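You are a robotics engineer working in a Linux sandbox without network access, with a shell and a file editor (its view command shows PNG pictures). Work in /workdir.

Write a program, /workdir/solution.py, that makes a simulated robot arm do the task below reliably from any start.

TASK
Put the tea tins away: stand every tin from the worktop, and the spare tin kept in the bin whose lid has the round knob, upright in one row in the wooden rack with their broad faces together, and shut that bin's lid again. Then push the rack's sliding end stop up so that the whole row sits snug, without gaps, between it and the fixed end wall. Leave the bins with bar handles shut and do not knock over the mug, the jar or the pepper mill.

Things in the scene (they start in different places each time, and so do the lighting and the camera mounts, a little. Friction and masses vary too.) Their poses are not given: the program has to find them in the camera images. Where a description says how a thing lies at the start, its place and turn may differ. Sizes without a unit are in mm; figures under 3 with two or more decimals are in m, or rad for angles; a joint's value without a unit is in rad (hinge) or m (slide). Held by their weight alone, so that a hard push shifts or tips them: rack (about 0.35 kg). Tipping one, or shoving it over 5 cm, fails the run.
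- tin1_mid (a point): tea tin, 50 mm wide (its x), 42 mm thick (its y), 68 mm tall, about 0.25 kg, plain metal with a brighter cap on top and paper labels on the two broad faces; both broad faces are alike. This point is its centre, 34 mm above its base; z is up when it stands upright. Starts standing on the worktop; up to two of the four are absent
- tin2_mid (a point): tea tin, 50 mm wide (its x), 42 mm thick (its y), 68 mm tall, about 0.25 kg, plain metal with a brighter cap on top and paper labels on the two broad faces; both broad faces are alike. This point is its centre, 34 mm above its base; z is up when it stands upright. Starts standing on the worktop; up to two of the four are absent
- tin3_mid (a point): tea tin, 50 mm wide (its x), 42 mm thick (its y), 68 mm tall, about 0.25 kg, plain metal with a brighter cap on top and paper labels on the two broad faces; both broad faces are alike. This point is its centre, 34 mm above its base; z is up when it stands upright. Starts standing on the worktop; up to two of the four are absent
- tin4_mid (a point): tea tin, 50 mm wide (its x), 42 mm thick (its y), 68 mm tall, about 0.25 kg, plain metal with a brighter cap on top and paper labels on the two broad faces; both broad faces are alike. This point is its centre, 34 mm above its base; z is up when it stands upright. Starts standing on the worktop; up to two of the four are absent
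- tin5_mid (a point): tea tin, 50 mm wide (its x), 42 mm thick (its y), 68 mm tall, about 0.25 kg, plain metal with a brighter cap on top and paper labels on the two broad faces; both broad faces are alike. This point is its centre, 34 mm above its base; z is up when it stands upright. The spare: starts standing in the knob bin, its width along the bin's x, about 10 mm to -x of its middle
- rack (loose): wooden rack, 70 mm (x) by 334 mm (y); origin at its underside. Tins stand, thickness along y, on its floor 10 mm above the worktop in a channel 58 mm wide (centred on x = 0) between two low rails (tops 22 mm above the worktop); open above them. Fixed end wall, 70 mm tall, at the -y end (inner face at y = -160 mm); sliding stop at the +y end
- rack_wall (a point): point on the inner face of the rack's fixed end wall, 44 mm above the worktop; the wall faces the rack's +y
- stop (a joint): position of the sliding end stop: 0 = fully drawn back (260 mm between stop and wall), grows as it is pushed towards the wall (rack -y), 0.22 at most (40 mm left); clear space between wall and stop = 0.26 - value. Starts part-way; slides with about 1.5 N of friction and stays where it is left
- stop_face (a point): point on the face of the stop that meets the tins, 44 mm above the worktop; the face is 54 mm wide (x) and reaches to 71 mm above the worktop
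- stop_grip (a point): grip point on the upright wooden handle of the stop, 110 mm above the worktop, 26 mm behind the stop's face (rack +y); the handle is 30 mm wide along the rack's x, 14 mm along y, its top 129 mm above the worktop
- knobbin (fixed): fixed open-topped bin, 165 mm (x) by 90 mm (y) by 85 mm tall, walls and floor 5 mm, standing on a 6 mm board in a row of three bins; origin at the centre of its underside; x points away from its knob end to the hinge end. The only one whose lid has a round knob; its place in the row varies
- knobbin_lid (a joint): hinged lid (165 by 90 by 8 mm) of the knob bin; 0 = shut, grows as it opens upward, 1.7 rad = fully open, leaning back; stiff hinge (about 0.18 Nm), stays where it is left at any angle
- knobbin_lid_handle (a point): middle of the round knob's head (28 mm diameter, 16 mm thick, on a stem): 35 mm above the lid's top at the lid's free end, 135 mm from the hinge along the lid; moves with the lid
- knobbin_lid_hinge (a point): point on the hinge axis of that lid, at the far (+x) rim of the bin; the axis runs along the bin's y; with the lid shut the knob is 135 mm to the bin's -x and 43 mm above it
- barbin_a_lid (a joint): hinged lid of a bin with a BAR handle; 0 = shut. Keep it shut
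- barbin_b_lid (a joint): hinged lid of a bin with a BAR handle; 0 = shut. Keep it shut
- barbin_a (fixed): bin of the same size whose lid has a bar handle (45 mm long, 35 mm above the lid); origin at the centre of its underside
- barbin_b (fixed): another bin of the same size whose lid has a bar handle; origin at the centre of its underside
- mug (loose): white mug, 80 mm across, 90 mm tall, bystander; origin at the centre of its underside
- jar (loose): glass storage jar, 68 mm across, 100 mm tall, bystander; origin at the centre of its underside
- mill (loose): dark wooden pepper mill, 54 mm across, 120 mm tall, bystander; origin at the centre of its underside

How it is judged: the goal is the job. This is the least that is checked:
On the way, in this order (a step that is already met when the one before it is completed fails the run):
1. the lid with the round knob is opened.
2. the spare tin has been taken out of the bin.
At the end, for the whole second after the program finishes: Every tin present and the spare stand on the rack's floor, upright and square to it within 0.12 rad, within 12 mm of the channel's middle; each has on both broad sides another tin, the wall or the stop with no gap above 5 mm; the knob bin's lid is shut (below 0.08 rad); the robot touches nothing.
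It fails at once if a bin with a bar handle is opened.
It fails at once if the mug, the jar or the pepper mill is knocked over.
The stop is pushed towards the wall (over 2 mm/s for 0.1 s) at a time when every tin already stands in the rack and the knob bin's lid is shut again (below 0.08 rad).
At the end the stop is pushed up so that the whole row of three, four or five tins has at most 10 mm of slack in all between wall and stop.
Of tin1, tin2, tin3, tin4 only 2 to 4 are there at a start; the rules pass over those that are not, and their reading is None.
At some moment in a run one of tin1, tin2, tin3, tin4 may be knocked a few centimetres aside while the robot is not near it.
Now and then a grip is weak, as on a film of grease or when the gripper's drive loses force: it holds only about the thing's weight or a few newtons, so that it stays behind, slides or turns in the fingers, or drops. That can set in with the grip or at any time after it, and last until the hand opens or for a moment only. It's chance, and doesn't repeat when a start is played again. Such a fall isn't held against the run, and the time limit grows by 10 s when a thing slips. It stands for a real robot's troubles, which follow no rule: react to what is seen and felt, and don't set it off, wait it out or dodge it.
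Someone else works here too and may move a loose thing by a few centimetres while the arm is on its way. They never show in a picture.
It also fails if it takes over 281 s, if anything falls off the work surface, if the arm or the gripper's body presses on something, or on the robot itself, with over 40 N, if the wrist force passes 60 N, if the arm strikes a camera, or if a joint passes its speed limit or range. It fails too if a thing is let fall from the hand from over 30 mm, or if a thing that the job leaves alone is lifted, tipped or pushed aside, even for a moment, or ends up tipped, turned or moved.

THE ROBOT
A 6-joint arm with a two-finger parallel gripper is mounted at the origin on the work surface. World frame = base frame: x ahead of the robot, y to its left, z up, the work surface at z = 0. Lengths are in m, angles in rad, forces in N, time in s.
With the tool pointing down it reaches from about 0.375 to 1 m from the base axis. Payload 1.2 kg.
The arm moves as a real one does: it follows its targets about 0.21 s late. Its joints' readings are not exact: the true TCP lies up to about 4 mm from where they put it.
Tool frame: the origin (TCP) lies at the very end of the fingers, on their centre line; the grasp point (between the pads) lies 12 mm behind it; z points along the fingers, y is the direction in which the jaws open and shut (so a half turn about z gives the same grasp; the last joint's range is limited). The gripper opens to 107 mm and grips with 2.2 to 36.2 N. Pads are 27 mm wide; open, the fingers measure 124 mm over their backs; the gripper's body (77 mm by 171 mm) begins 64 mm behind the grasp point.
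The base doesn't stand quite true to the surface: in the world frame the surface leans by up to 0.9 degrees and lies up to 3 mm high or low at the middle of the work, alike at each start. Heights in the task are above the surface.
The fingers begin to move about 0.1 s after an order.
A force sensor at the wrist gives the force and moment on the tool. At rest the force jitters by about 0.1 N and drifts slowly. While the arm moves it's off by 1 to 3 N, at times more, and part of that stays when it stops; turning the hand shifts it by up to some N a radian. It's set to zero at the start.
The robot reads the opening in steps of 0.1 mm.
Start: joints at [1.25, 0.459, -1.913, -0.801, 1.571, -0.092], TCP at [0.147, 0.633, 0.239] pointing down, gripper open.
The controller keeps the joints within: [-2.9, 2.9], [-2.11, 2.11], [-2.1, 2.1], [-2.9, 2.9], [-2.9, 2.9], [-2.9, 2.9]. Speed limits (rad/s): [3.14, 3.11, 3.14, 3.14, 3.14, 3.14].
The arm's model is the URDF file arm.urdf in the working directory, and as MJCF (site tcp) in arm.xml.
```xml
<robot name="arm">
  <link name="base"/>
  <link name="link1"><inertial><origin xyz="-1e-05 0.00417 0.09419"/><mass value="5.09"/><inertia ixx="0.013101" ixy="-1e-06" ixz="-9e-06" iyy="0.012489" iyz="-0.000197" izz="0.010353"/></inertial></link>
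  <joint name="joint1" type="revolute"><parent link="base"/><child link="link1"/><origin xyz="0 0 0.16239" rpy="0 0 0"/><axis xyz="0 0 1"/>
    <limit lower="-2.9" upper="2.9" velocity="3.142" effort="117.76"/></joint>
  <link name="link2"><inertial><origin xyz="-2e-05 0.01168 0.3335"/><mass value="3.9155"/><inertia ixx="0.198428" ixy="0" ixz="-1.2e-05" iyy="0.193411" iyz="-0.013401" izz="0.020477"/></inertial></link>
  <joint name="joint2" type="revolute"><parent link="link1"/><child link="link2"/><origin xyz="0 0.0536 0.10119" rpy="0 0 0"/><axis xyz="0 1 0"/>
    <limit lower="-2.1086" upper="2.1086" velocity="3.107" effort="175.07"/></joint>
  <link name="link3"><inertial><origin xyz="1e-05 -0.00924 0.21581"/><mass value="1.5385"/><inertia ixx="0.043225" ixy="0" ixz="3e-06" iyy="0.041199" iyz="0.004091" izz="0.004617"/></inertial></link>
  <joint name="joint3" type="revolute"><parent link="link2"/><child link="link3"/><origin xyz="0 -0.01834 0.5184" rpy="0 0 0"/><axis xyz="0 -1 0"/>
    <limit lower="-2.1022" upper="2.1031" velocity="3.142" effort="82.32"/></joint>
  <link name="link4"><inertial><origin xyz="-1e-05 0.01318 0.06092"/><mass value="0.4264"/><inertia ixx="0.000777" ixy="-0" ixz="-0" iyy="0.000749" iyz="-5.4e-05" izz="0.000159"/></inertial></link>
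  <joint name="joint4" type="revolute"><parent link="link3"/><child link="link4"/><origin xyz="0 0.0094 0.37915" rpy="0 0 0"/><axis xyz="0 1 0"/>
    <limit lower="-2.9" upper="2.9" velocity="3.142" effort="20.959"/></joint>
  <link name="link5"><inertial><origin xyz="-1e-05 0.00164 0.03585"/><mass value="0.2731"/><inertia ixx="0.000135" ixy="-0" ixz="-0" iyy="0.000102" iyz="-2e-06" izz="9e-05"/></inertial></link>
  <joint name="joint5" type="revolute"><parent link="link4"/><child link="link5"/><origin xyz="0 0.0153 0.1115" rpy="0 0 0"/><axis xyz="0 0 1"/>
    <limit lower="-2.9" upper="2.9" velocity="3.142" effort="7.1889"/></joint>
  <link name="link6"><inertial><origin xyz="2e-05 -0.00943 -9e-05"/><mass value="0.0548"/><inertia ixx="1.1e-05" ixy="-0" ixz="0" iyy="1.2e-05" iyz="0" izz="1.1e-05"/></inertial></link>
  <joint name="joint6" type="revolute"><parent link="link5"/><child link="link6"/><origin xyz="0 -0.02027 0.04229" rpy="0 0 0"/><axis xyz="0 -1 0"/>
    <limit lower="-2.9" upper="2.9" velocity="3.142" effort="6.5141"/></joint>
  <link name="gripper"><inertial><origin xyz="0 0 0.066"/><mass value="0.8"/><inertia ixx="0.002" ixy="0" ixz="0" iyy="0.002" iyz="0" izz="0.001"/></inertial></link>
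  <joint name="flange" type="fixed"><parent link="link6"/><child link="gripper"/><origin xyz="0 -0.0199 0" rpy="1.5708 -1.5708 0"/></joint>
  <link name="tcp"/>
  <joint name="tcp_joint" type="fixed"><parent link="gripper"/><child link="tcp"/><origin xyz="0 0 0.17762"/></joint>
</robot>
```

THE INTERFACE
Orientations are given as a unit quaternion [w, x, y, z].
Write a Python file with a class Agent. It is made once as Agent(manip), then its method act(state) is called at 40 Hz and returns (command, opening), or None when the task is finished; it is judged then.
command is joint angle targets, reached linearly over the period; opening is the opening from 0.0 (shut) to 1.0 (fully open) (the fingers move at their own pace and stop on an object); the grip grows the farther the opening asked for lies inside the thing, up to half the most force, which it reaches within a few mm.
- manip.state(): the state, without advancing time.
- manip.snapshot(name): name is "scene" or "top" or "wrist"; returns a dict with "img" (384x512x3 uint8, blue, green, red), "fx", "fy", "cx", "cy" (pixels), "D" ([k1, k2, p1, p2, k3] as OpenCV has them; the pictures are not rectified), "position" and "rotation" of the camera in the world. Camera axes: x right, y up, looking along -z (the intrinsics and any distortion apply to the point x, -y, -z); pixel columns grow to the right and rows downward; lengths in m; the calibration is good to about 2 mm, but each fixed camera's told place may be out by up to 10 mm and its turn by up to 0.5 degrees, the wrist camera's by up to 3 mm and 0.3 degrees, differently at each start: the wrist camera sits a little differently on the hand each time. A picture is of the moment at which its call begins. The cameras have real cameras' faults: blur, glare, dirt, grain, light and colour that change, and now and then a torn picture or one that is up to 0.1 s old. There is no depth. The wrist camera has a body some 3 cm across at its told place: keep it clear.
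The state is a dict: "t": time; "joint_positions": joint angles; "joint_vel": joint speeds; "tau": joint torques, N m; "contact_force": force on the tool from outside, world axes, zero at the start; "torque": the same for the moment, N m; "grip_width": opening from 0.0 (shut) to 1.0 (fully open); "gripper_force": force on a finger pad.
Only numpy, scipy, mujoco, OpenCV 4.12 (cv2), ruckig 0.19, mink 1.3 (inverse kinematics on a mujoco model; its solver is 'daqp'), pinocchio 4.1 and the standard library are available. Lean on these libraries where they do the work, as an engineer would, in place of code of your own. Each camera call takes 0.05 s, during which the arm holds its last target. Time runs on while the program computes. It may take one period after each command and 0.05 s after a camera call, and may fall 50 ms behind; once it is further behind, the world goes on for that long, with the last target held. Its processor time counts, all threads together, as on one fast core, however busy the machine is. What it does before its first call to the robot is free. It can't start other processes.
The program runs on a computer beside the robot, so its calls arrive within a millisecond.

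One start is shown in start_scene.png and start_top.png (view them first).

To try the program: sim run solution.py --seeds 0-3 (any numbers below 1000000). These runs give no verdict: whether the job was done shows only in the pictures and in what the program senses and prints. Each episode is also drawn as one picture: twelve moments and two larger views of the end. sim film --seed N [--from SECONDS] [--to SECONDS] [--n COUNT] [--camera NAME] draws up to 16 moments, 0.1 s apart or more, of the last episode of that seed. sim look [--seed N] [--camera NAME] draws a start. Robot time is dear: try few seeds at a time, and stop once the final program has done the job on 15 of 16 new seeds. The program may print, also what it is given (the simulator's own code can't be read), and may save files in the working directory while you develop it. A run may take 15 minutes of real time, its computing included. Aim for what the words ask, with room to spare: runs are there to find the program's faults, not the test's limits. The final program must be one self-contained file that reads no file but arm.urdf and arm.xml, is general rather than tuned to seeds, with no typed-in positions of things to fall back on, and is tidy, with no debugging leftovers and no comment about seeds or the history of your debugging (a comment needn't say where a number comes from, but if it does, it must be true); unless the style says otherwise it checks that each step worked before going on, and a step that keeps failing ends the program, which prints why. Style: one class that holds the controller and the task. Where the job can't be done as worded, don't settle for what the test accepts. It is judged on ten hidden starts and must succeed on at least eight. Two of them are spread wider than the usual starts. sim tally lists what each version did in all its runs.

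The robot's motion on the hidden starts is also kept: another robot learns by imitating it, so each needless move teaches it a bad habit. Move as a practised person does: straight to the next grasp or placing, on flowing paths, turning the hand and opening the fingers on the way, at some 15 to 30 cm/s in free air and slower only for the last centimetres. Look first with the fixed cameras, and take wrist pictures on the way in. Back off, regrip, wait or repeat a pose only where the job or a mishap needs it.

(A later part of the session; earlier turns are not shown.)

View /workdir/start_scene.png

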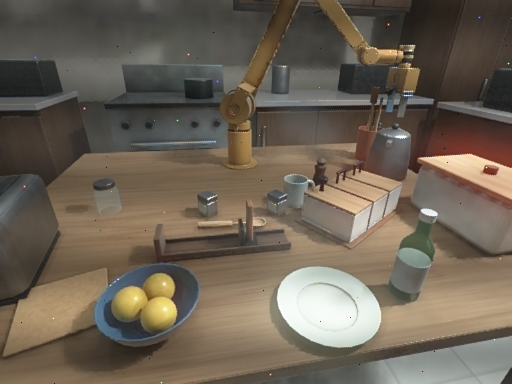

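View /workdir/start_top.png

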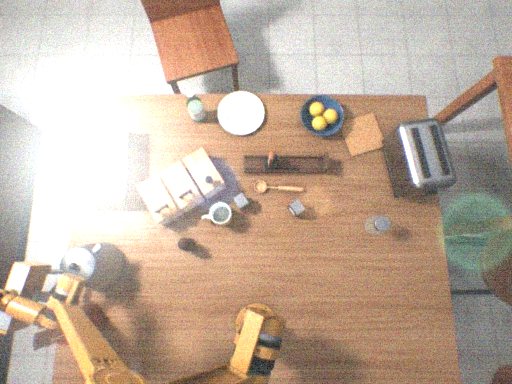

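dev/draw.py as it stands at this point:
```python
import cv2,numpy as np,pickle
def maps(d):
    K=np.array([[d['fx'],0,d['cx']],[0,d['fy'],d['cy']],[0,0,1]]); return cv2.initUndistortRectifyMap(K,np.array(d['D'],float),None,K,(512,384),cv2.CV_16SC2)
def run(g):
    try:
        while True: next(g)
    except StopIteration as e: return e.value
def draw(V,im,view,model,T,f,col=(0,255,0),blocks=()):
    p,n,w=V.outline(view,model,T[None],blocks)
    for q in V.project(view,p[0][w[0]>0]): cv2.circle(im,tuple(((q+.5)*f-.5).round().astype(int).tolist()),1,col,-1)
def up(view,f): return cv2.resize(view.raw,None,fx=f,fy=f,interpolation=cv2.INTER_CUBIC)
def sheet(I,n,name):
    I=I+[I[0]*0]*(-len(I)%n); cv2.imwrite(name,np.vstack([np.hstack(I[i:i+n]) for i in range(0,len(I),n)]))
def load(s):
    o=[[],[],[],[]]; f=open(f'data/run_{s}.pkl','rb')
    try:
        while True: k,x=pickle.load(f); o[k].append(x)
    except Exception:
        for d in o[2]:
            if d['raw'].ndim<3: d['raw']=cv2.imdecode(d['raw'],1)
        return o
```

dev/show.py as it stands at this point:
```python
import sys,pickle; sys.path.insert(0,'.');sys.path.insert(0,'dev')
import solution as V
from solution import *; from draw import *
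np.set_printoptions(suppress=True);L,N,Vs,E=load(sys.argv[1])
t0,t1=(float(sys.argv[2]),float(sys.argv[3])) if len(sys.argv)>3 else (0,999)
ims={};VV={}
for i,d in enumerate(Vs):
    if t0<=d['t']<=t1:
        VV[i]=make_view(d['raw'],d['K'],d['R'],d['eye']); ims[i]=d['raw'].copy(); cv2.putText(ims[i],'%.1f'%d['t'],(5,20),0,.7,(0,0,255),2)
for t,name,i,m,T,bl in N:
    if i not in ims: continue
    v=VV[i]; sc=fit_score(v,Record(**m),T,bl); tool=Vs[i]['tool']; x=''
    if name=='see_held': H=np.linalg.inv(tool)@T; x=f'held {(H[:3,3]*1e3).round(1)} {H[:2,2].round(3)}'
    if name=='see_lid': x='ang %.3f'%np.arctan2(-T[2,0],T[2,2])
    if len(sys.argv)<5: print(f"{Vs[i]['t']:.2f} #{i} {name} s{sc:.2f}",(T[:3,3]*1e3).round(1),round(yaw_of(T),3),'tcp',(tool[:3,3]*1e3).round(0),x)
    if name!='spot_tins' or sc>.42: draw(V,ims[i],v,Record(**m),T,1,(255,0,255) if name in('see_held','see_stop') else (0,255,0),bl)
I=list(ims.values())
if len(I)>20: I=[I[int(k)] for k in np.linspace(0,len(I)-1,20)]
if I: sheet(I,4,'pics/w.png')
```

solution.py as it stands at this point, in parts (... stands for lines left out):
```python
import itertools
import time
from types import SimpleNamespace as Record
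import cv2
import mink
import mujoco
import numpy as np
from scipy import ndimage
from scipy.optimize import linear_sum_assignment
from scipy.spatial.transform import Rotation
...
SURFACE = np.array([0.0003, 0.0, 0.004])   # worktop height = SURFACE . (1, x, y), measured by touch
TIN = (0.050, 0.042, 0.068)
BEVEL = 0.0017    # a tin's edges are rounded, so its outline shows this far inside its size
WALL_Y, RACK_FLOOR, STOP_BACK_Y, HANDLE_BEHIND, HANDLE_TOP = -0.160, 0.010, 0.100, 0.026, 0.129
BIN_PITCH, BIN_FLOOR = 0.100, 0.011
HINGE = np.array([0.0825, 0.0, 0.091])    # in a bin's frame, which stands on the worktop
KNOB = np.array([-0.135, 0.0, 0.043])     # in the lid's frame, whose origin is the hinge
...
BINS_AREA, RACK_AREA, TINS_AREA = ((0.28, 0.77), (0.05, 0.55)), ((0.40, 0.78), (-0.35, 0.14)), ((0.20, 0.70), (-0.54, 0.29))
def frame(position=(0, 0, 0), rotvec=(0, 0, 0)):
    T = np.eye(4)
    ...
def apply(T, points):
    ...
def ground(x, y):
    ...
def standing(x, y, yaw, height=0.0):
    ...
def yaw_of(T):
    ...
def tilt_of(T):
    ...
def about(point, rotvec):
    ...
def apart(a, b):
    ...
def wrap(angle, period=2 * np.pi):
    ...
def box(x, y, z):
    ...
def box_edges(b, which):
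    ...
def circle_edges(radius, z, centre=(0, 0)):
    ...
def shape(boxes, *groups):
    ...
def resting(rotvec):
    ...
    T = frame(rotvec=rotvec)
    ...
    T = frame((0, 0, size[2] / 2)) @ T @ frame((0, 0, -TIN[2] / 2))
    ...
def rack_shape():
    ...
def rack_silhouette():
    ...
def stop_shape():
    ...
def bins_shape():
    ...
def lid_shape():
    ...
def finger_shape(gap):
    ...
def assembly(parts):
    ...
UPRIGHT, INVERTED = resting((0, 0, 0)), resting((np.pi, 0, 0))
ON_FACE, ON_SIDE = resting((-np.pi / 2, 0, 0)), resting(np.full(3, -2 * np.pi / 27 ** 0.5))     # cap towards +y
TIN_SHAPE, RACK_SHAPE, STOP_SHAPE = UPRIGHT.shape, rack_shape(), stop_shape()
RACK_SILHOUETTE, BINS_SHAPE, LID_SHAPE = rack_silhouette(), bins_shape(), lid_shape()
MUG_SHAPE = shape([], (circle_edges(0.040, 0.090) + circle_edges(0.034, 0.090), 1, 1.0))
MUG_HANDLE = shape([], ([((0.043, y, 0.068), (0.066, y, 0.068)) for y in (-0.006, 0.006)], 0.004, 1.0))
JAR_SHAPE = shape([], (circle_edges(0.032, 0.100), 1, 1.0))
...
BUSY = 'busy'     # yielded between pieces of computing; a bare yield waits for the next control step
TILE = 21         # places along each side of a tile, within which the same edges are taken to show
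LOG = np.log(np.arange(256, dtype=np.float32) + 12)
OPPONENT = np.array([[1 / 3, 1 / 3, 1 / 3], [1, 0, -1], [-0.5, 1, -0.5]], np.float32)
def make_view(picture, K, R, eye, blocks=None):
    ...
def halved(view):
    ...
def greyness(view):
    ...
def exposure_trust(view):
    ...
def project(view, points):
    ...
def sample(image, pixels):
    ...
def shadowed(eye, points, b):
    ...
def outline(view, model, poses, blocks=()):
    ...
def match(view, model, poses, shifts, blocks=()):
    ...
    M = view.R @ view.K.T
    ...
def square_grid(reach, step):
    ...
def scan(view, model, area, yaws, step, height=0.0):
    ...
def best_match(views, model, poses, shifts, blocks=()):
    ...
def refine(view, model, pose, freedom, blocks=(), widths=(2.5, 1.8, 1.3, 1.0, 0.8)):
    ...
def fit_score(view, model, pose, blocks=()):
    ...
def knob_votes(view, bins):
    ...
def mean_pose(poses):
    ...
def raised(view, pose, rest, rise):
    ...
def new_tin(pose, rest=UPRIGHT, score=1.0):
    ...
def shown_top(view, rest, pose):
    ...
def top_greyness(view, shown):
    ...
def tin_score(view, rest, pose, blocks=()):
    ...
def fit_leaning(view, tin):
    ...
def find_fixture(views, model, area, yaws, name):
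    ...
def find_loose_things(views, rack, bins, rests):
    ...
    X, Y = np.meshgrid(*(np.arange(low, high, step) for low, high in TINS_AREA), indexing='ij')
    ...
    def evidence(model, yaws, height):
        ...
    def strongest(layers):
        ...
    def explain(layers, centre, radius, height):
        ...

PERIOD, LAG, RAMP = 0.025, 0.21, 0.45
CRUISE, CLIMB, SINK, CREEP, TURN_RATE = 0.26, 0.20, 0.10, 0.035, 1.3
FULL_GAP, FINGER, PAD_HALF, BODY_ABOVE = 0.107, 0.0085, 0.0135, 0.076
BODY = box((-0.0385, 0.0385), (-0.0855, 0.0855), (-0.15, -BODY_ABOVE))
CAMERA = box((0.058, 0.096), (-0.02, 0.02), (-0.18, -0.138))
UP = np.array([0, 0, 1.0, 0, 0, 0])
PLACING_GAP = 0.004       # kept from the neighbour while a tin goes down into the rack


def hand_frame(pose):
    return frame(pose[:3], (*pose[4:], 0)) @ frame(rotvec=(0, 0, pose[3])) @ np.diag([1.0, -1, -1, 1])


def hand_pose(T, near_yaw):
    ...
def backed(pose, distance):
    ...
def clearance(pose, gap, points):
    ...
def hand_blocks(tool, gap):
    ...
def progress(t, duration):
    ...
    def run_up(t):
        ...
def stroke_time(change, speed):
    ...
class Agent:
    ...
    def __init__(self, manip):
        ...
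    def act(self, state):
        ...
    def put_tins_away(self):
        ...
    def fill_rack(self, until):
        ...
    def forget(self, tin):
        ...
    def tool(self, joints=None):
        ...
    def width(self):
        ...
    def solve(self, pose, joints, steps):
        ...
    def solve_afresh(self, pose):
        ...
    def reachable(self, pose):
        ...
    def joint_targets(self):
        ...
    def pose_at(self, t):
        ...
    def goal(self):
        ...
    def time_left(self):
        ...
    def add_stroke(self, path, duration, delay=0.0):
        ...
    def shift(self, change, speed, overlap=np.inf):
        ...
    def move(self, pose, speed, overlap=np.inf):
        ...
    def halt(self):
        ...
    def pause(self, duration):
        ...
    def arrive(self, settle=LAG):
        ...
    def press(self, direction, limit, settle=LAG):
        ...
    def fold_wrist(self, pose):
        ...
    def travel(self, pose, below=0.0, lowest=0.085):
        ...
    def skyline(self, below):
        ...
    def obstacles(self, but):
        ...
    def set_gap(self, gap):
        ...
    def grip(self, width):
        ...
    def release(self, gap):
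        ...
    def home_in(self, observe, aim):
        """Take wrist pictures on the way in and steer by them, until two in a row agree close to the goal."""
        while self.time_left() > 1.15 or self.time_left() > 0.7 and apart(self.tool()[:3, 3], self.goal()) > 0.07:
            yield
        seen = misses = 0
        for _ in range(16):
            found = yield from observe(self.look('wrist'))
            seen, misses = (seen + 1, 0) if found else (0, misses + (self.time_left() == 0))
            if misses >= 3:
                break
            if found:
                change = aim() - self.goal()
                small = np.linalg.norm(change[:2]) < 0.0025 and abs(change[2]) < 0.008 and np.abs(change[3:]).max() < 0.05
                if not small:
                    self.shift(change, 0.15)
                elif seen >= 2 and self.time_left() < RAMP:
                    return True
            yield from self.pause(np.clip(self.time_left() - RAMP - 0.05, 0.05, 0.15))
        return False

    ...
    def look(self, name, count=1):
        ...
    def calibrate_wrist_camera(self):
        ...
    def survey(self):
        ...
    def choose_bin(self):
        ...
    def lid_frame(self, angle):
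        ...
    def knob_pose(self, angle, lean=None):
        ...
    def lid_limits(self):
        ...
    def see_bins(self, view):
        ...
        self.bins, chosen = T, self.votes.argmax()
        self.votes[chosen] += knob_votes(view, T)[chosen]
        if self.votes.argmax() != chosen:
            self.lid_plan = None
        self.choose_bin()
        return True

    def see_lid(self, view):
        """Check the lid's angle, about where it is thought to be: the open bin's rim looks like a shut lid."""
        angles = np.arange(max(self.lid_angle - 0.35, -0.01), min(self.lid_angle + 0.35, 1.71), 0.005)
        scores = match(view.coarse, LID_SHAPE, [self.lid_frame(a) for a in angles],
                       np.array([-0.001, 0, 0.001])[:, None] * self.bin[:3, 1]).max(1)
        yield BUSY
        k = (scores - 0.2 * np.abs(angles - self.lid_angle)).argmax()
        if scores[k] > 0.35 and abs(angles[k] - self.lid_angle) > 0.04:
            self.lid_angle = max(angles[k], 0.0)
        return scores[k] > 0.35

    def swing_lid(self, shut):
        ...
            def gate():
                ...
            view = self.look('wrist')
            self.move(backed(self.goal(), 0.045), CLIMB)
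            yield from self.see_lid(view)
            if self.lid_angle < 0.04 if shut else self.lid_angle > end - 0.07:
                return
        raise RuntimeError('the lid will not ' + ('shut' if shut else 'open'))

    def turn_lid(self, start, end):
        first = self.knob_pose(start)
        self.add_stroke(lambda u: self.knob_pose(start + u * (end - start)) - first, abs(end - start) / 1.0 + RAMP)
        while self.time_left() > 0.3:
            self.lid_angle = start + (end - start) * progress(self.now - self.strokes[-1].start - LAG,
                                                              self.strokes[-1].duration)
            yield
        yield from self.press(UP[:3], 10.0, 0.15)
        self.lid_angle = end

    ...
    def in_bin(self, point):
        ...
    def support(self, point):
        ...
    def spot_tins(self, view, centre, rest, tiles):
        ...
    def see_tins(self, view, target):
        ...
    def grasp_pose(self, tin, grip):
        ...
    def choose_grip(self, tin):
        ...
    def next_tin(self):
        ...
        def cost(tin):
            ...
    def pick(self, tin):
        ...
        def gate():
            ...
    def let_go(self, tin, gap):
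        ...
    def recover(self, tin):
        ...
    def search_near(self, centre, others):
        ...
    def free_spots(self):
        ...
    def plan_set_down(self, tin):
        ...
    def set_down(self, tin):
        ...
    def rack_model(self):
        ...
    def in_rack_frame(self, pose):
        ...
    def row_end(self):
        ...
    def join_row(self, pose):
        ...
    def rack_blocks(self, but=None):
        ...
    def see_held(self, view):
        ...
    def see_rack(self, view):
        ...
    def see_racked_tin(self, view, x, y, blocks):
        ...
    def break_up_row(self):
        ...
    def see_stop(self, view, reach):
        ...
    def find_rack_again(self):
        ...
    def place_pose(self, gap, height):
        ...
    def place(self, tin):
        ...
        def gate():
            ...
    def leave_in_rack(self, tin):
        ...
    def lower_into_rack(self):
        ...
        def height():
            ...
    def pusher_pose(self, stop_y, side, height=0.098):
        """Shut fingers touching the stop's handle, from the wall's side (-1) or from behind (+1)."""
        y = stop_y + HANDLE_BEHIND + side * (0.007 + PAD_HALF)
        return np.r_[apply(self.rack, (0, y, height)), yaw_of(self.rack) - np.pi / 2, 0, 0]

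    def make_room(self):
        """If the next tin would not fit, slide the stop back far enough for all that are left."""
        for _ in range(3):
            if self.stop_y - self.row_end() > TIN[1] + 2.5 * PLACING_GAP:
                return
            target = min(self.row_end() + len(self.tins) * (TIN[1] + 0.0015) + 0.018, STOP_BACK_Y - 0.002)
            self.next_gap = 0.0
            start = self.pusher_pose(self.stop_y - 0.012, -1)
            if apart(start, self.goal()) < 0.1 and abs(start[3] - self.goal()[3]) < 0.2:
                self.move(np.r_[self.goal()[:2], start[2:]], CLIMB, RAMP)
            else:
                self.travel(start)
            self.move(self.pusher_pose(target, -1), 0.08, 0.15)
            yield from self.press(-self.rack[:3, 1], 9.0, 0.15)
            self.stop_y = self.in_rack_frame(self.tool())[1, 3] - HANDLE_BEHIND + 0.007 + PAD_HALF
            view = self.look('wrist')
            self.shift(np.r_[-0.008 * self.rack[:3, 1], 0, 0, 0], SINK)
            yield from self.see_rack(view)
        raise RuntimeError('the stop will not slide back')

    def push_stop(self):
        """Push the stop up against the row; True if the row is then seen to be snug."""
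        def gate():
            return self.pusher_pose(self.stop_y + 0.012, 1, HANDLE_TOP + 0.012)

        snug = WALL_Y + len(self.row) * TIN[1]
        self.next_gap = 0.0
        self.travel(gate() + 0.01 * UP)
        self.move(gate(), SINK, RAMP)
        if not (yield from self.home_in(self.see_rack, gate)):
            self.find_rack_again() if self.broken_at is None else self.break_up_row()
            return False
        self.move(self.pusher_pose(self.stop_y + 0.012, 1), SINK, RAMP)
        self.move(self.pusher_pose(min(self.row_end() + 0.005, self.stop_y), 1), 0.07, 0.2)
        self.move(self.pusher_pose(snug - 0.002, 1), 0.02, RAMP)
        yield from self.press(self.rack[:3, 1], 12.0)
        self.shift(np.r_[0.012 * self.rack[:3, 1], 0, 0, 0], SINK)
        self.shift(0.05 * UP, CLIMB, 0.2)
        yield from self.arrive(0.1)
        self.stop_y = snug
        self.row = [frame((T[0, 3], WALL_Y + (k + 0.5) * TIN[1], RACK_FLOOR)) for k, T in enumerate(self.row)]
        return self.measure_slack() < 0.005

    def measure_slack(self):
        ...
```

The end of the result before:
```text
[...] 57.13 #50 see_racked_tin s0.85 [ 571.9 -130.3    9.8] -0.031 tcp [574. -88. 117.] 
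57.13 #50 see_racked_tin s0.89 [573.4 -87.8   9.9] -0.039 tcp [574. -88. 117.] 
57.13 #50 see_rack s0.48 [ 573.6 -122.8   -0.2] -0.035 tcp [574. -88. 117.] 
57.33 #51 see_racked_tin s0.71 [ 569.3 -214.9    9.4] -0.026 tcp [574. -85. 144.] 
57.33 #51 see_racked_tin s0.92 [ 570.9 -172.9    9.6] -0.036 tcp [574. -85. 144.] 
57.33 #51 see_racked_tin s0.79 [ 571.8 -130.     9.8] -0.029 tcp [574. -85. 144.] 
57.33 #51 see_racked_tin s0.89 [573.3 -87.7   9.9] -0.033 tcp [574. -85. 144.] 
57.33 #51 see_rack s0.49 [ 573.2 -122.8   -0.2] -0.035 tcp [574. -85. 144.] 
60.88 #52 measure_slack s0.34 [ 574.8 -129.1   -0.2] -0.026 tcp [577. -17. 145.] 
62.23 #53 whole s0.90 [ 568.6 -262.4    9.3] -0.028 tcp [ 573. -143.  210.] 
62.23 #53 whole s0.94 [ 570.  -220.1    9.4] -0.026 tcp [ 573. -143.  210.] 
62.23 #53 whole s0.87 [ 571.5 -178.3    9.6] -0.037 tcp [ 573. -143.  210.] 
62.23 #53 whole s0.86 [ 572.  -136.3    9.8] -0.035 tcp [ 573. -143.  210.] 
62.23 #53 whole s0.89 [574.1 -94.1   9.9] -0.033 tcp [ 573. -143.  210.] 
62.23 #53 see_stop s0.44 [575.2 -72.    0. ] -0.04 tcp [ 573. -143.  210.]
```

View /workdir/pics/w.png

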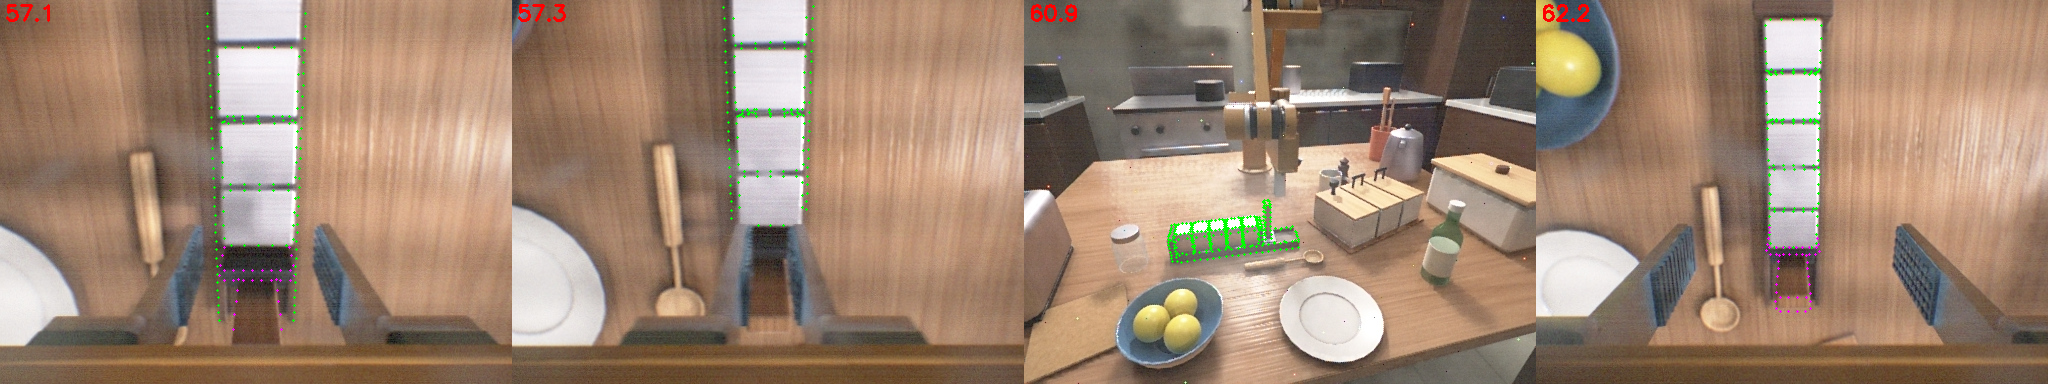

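```bash
cd /workdir; export OPENBLAS_NUM_THREADS=1; cat > dev/lid.py <<'E'
import sys; sys.path.insert(0,'.');sys.path.insert(0,'dev')
import solution as V
from solution import *; from draw import *
L,N,Vs,E=load(sys.argv[1]); I=[]
bins=[T for t,n,i,m,T,b in N if n=='see_bins' and t<6][-1]
tool=[l[3] for l in L if l[0]['t']>5.6][0]
k=round(apply(np.linalg.inv(bins),tool[:3,3])[1]/.1); B=bins@frame((0,k*.1,0))
for d in Vs:
    if d['name']=='wrist' and float(sys.argv[2])<d['t']<float(sys.argv[3]):
        v=make_view(d['raw'],d['K'],d['R'],d['eye'],d['blocks']); c=halved(v); A=np.arange(1.3,1.76,.02)
        sc=match(c,LID_SHAPE,[B@frame(HINGE,(0,a,0)) for a in A],np.array([-0.001,0,0.001])[:,None]*B[:3,1]).max(1)
        print('%.2f'%d['t'],(sc*100).round().astype(int)); im=up(v,1.3); draw(V,im,v,LID_SHAPE,B@frame(HINGE,(0,1.67,0)),1.3);draw(V,im,v,LID_SHAPE,B@frame(HINGE,(0,A[sc.argmax()],0)),1.3,(0,0,255)); I.append(im)
sheet(I[:9],3,'pics/w.png')
E
python dev/lid.py 6 8 9.2; python dev/lid.py 6 18 20;python dev/lid.py 0 19 22;  python dev/lid.py 0 8 10.6; python dev/show.py 6 28.5 32.4 | grep -v held >/dev/null; python dev/lid.py 0 8 10.6 >/dev/null
```

View /workdir/pics/w.png

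```text
8.83 [-9  2 27  5 12 18  6  2  1 -1 -1 -1  0  0  0  8 22 22 41 23 28 19  0]
19.61 [15  9  8  7  6  9  9 10 10 11 14 18 20 24 27 30 39 50 64 70 66 55 47]
19.81 [14 43 23 11 11 12 17 16 18 19 19 19 20 21 23 26 32 43 52 48 41 33 21]
21.28 [ 7  4  3  3  0  0  1 -1  0 -2 -1  2  5 11 16 28 36 39 48 52 50 50 45]
21.48 [15 16 14  6  4  3  3  1  1  0 -3 -2 -2 -2  0 12 27 28 49 59 49 44 39]
8.71 [  3  30  -3  33  16   5   5  -1  -2  -8  -8  -9 -13 -14 -12   0   6  16
  37  20  29  11   0]
8.83 [  4  29  -3  37  16   5   5  -1  -1  -8  -8  -9 -12 -14 -12  -2   4  14
  36  23  32  12   3]
9.06 [  3  24  -3  40  16   5   4   0  -3  -9  -7  -8 -13 -13 -12  -3   4  13
  34  22  32  17   1]
9.28 [  7  29  -2  41  14   9   1   3  -5  -6  -9 -10 -12 -14 -13   1   5  12
  45  20  29  17  -2]
9.48 [ 35  -5  31  24   8   3  -2  -4  -7  -9  -8 -11 -10 -10  -9  22  18  32
  57  27  40  29   6]
9.71 [ 39  11   3   1  -5  -6  -7  -9 -11 -11 -11  -8  -7  -6   2  23  22  48
  64  44  48  36  12]
9.83 [ 15   3   1  -5  -7  -7  -8 -10 -10 -11  -7  -8  -7  -3   1  20  23  51
  65  50  45  30  14]
10.38 [ 19  34   6   3  -3  -4  -9  -9  -9 -11 -12 -13 -11 -10  -8  -6  -3   7
  14  36  48  39  44]
```

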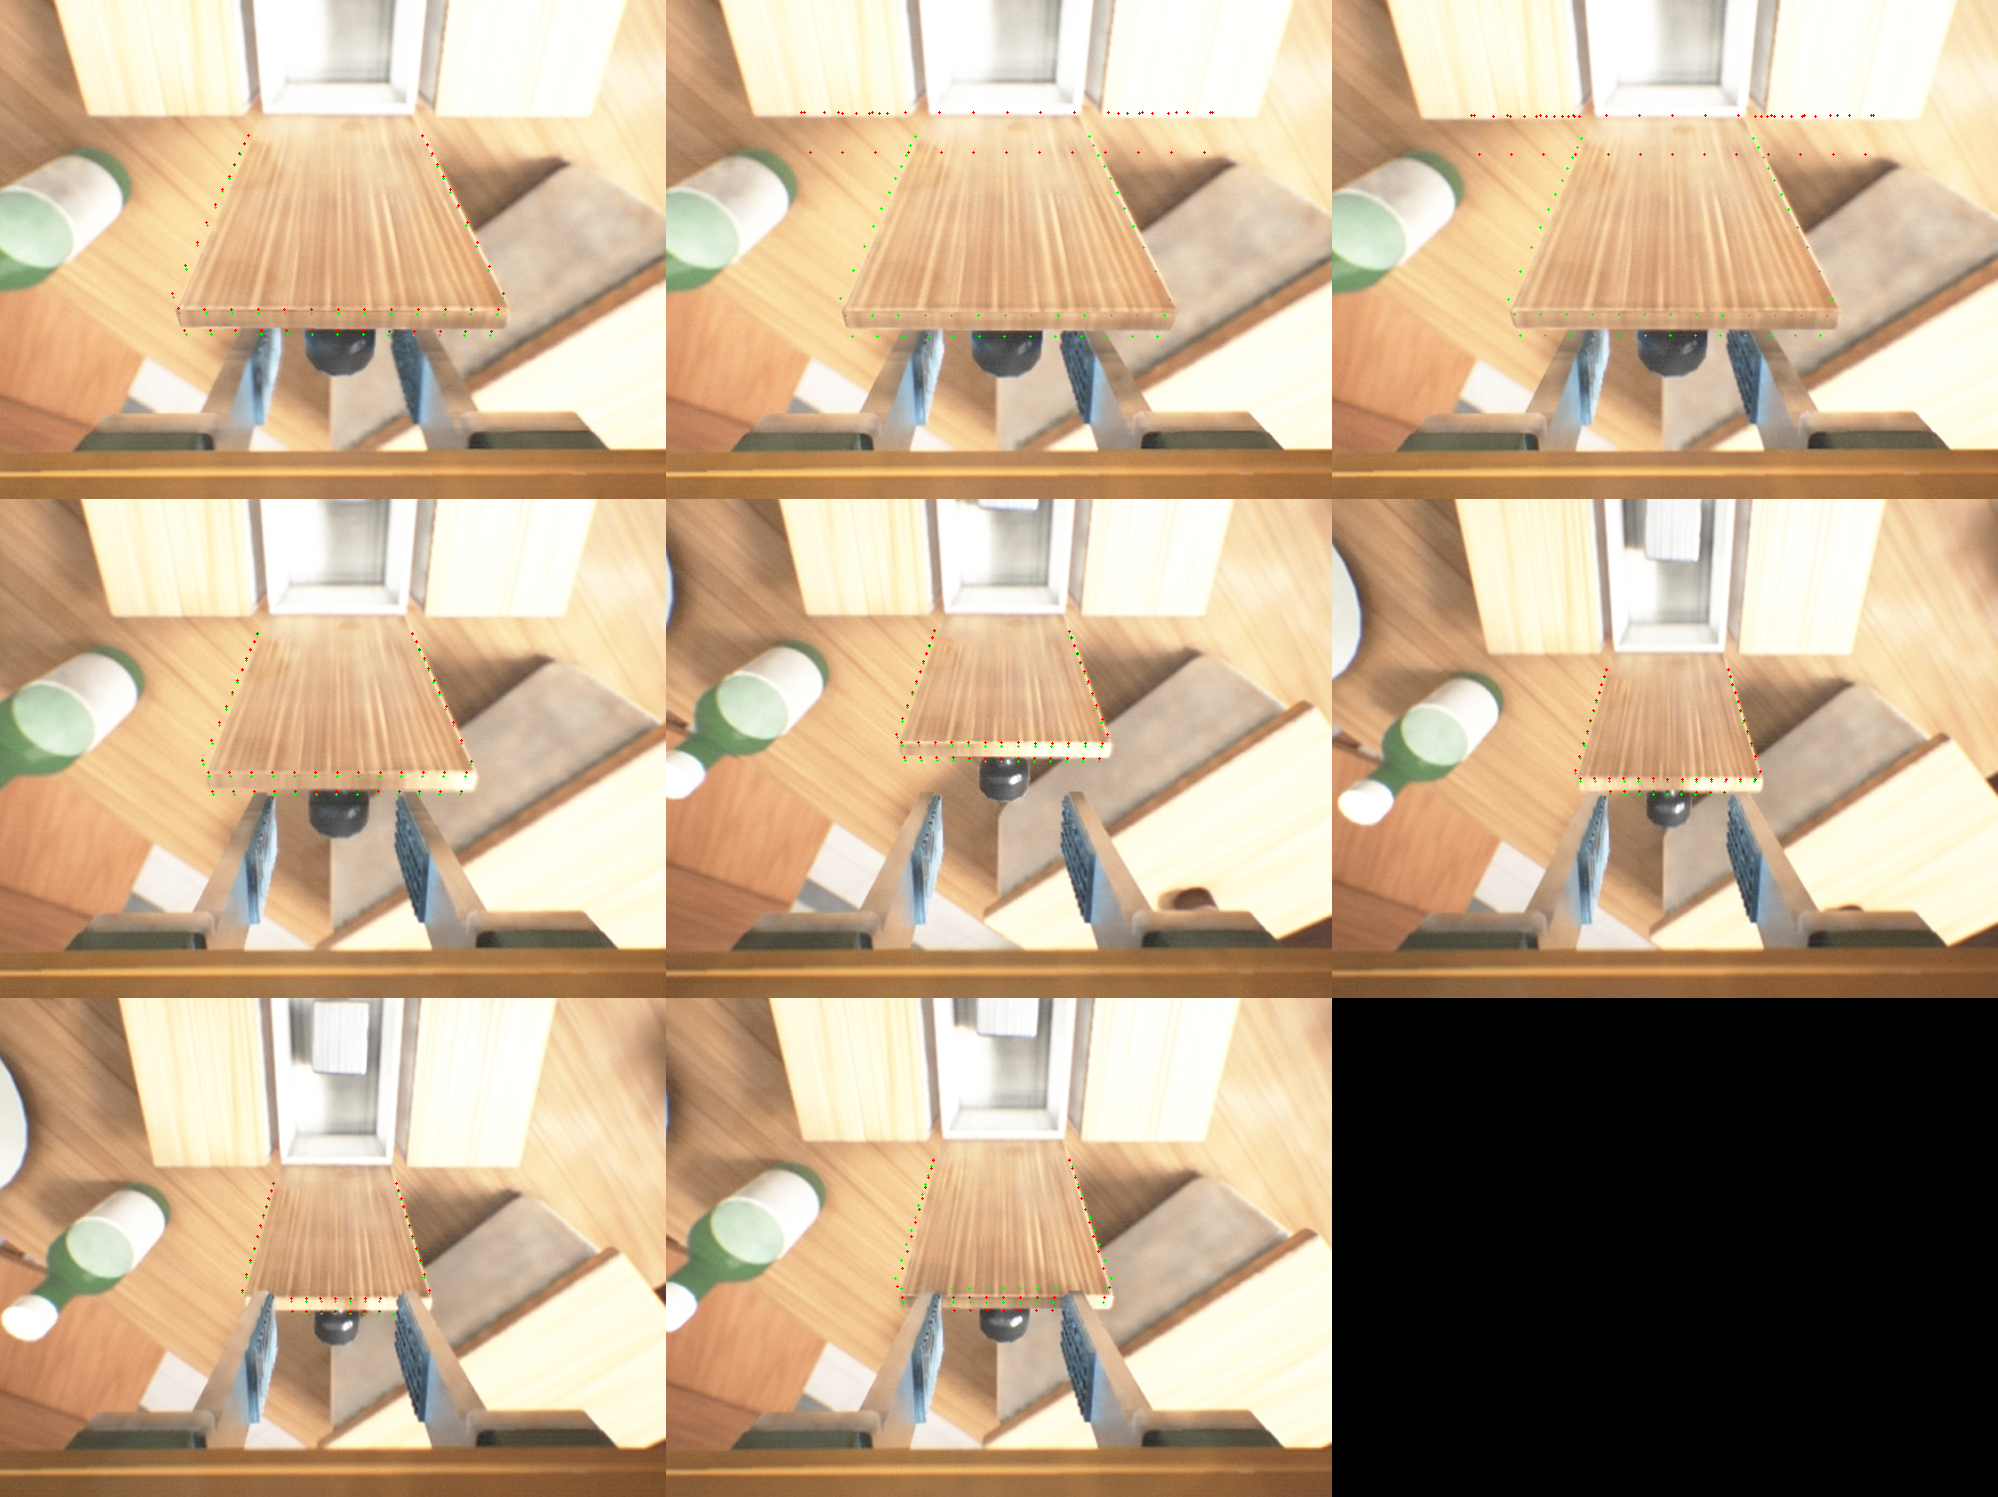

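```bash
cd /workdir; export OPENBLAS_NUM_THREADS=1; cat > /tmp/p.py <<'E'
exec(open('dev/ed.py').read())
between("    def see_lid(","    def turn_lid",'''    def see_lid(self, view, reach=0.35):
        """Check the lid's angle by its outline and its dark knob, near where it is thought to be."""
        angles = np.arange(max(self.lid_angle - reach, -0.01), min(self.lid_angle + reach, 1.71), 0.005)
        lids = np.array([self.lid_frame(a) for a in angles])
        scores = match(view.coarse, LID_SHAPE, lids, np.array([-0.001, 0, 0.001])[:, None] * self.bin[:3, 1]).max(1)
        light = sample(view.colour, project(view, lids[:, :3, :3] @ KNOB + lids[:, :3, 3]))[:, 0]
        scores -= 0.25 * np.clip(light - light.min() - 0.3, 0, 1)
        yield BUSY
        k = (scores - 0.2 * np.abs(angles - self.lid_angle)).argmax()
        if scores[k] > 0.3 and abs(angles[k] - self.lid_angle) > 0.04:
            self.lid_angle = max(angles[k], 0.0)
        return scores[k] > 0.3

    def swing_lid(self, shut):
        def gate():
            return backed(self.knob_pose(self.lid_angle), 0.045 + 0.015 * self.lid_angle)

        for _ in range(5):
            self.next_gap = 0.05
            if not self.fold and np.linalg.norm((gate() - self.goal())[:3]) > 0.03:
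                self.travel(backed(gate(), 0.02))
            self.move(gate(), SINK, RAMP)
            if not (yield from self.home_in(self.see_bins if self.lid_angle == 0 else self.see_lid, gate)):
                continue
            start, end = self.lid_angle, 0.0 if shut else self.lid_limits()[0]
            self.move(self.knob_pose(start), SINK, RAMP)
            try:
                if not (yield from self.press(UP[:3], 8.0, 0.1)) and (yield from self.grip(0.028)):
                    yield from self.turn_lid(start, end)
            except InterruptedError:
                print(f'The knob slipped from the fingers at {self.now:.1f} s.')
                self.halt()
            doubt = 0.12 if self.gripped else 0.35
            yield from self.release(0.05)
            view = self.look('wrist')
            self.move(backed(self.goal(), 0.045), CLIMB)
            yield from self.see_lid(view, doubt)
            if self.lid_angle < 0.04 if shut else self.lid_angle > end - 0.07:
                return
        raise RuntimeError('the lid will not ' + ('shut' if shut else 'open'))

''')
rep("""                if not small:
                    self.shift(change, 0.15)
                elif seen >= 2 and self.time_left() < RAMP:
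""","""                aside = np.cross((self.goal() - self.pose_at(self.now))[:3], hand_frame(self.goal())[:3, 2])
                if not small:
                    self.shift(change, 0.15)
                elif seen >= 2 and self.time_left() < RAMP and np.linalg.norm(aside) < 0.005:
""")
rep("side * (0.007 + PAD_HALF)","side * PUSH_OFFSET")
rep("- HANDLE_BEHIND + 0.007 + PAD_HALF","- HANDLE_BEHIND + PUSH_OFFSET")
rep("PLACING_GAP = 0.004 ","PUSH_OFFSET = 0.019       # from the TCP to the middle of the stop's handle when the fingers touch it\nPLACING_GAP = 0.004 ")
rep("self.pusher_pose(snug - 0.002, 1)","self.pusher_pose(snug - 0.004, 1)")
save()
E
python /tmp/p.py; python dev/show.py 6 14 17.5 | grep -v held;python dev/show.py 6 28.5 32.4 | grep -v held
```

View /workdir/pics/w.png

```text
15.28 #14 see_rack s0.35 [ 573.9 -121.8   -0.2] -0.035 tcp [ 572. -179.  207.] 
15.48 #15 see_rack s0.39 [ 575.4 -119.8   -0.2] -0.035 tcp [ 575. -225.  203.] 
17.43 #16 see_racked_tin s0.73 [ 570.7 -259.9    9.3] -0.008 tcp [ 571. -258.   59.] 
29.93 #24 see_racked_tin s0.72 [ 568.2 -258.2    9.3] -0.028 tcp [ 541. -152.  203.] 
29.93 #24 see_rack s0.39 [ 574.2 -122.8   -0.2] -0.043 tcp [ 541. -152.  203.] 
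30.16 #25 see_racked_tin s0.89 [ 568.4 -257.8    9.3] -0.028 tcp [ 554. -178.  203.] 
30.16 #25 see_rack s0.37 [ 574.2 -123.3   -0.2] -0.043 tcp [ 554. -178.  203.] 
30.31 #26 see_racked_tin s0.92 [ 568.8 -257.7    9.3] -0.026 tcp [ 563. -195.  197.] 
30.31 #26 see_rack s0.39 [ 573.2 -123.2   -0.2] -0.026 tcp [ 563. -195.  197.] 
32.26 #27 see_racked_tin s0.77 [ 572.2 -215.8    9.4] -0.024 tcp [ 571. -216.   54.]
```

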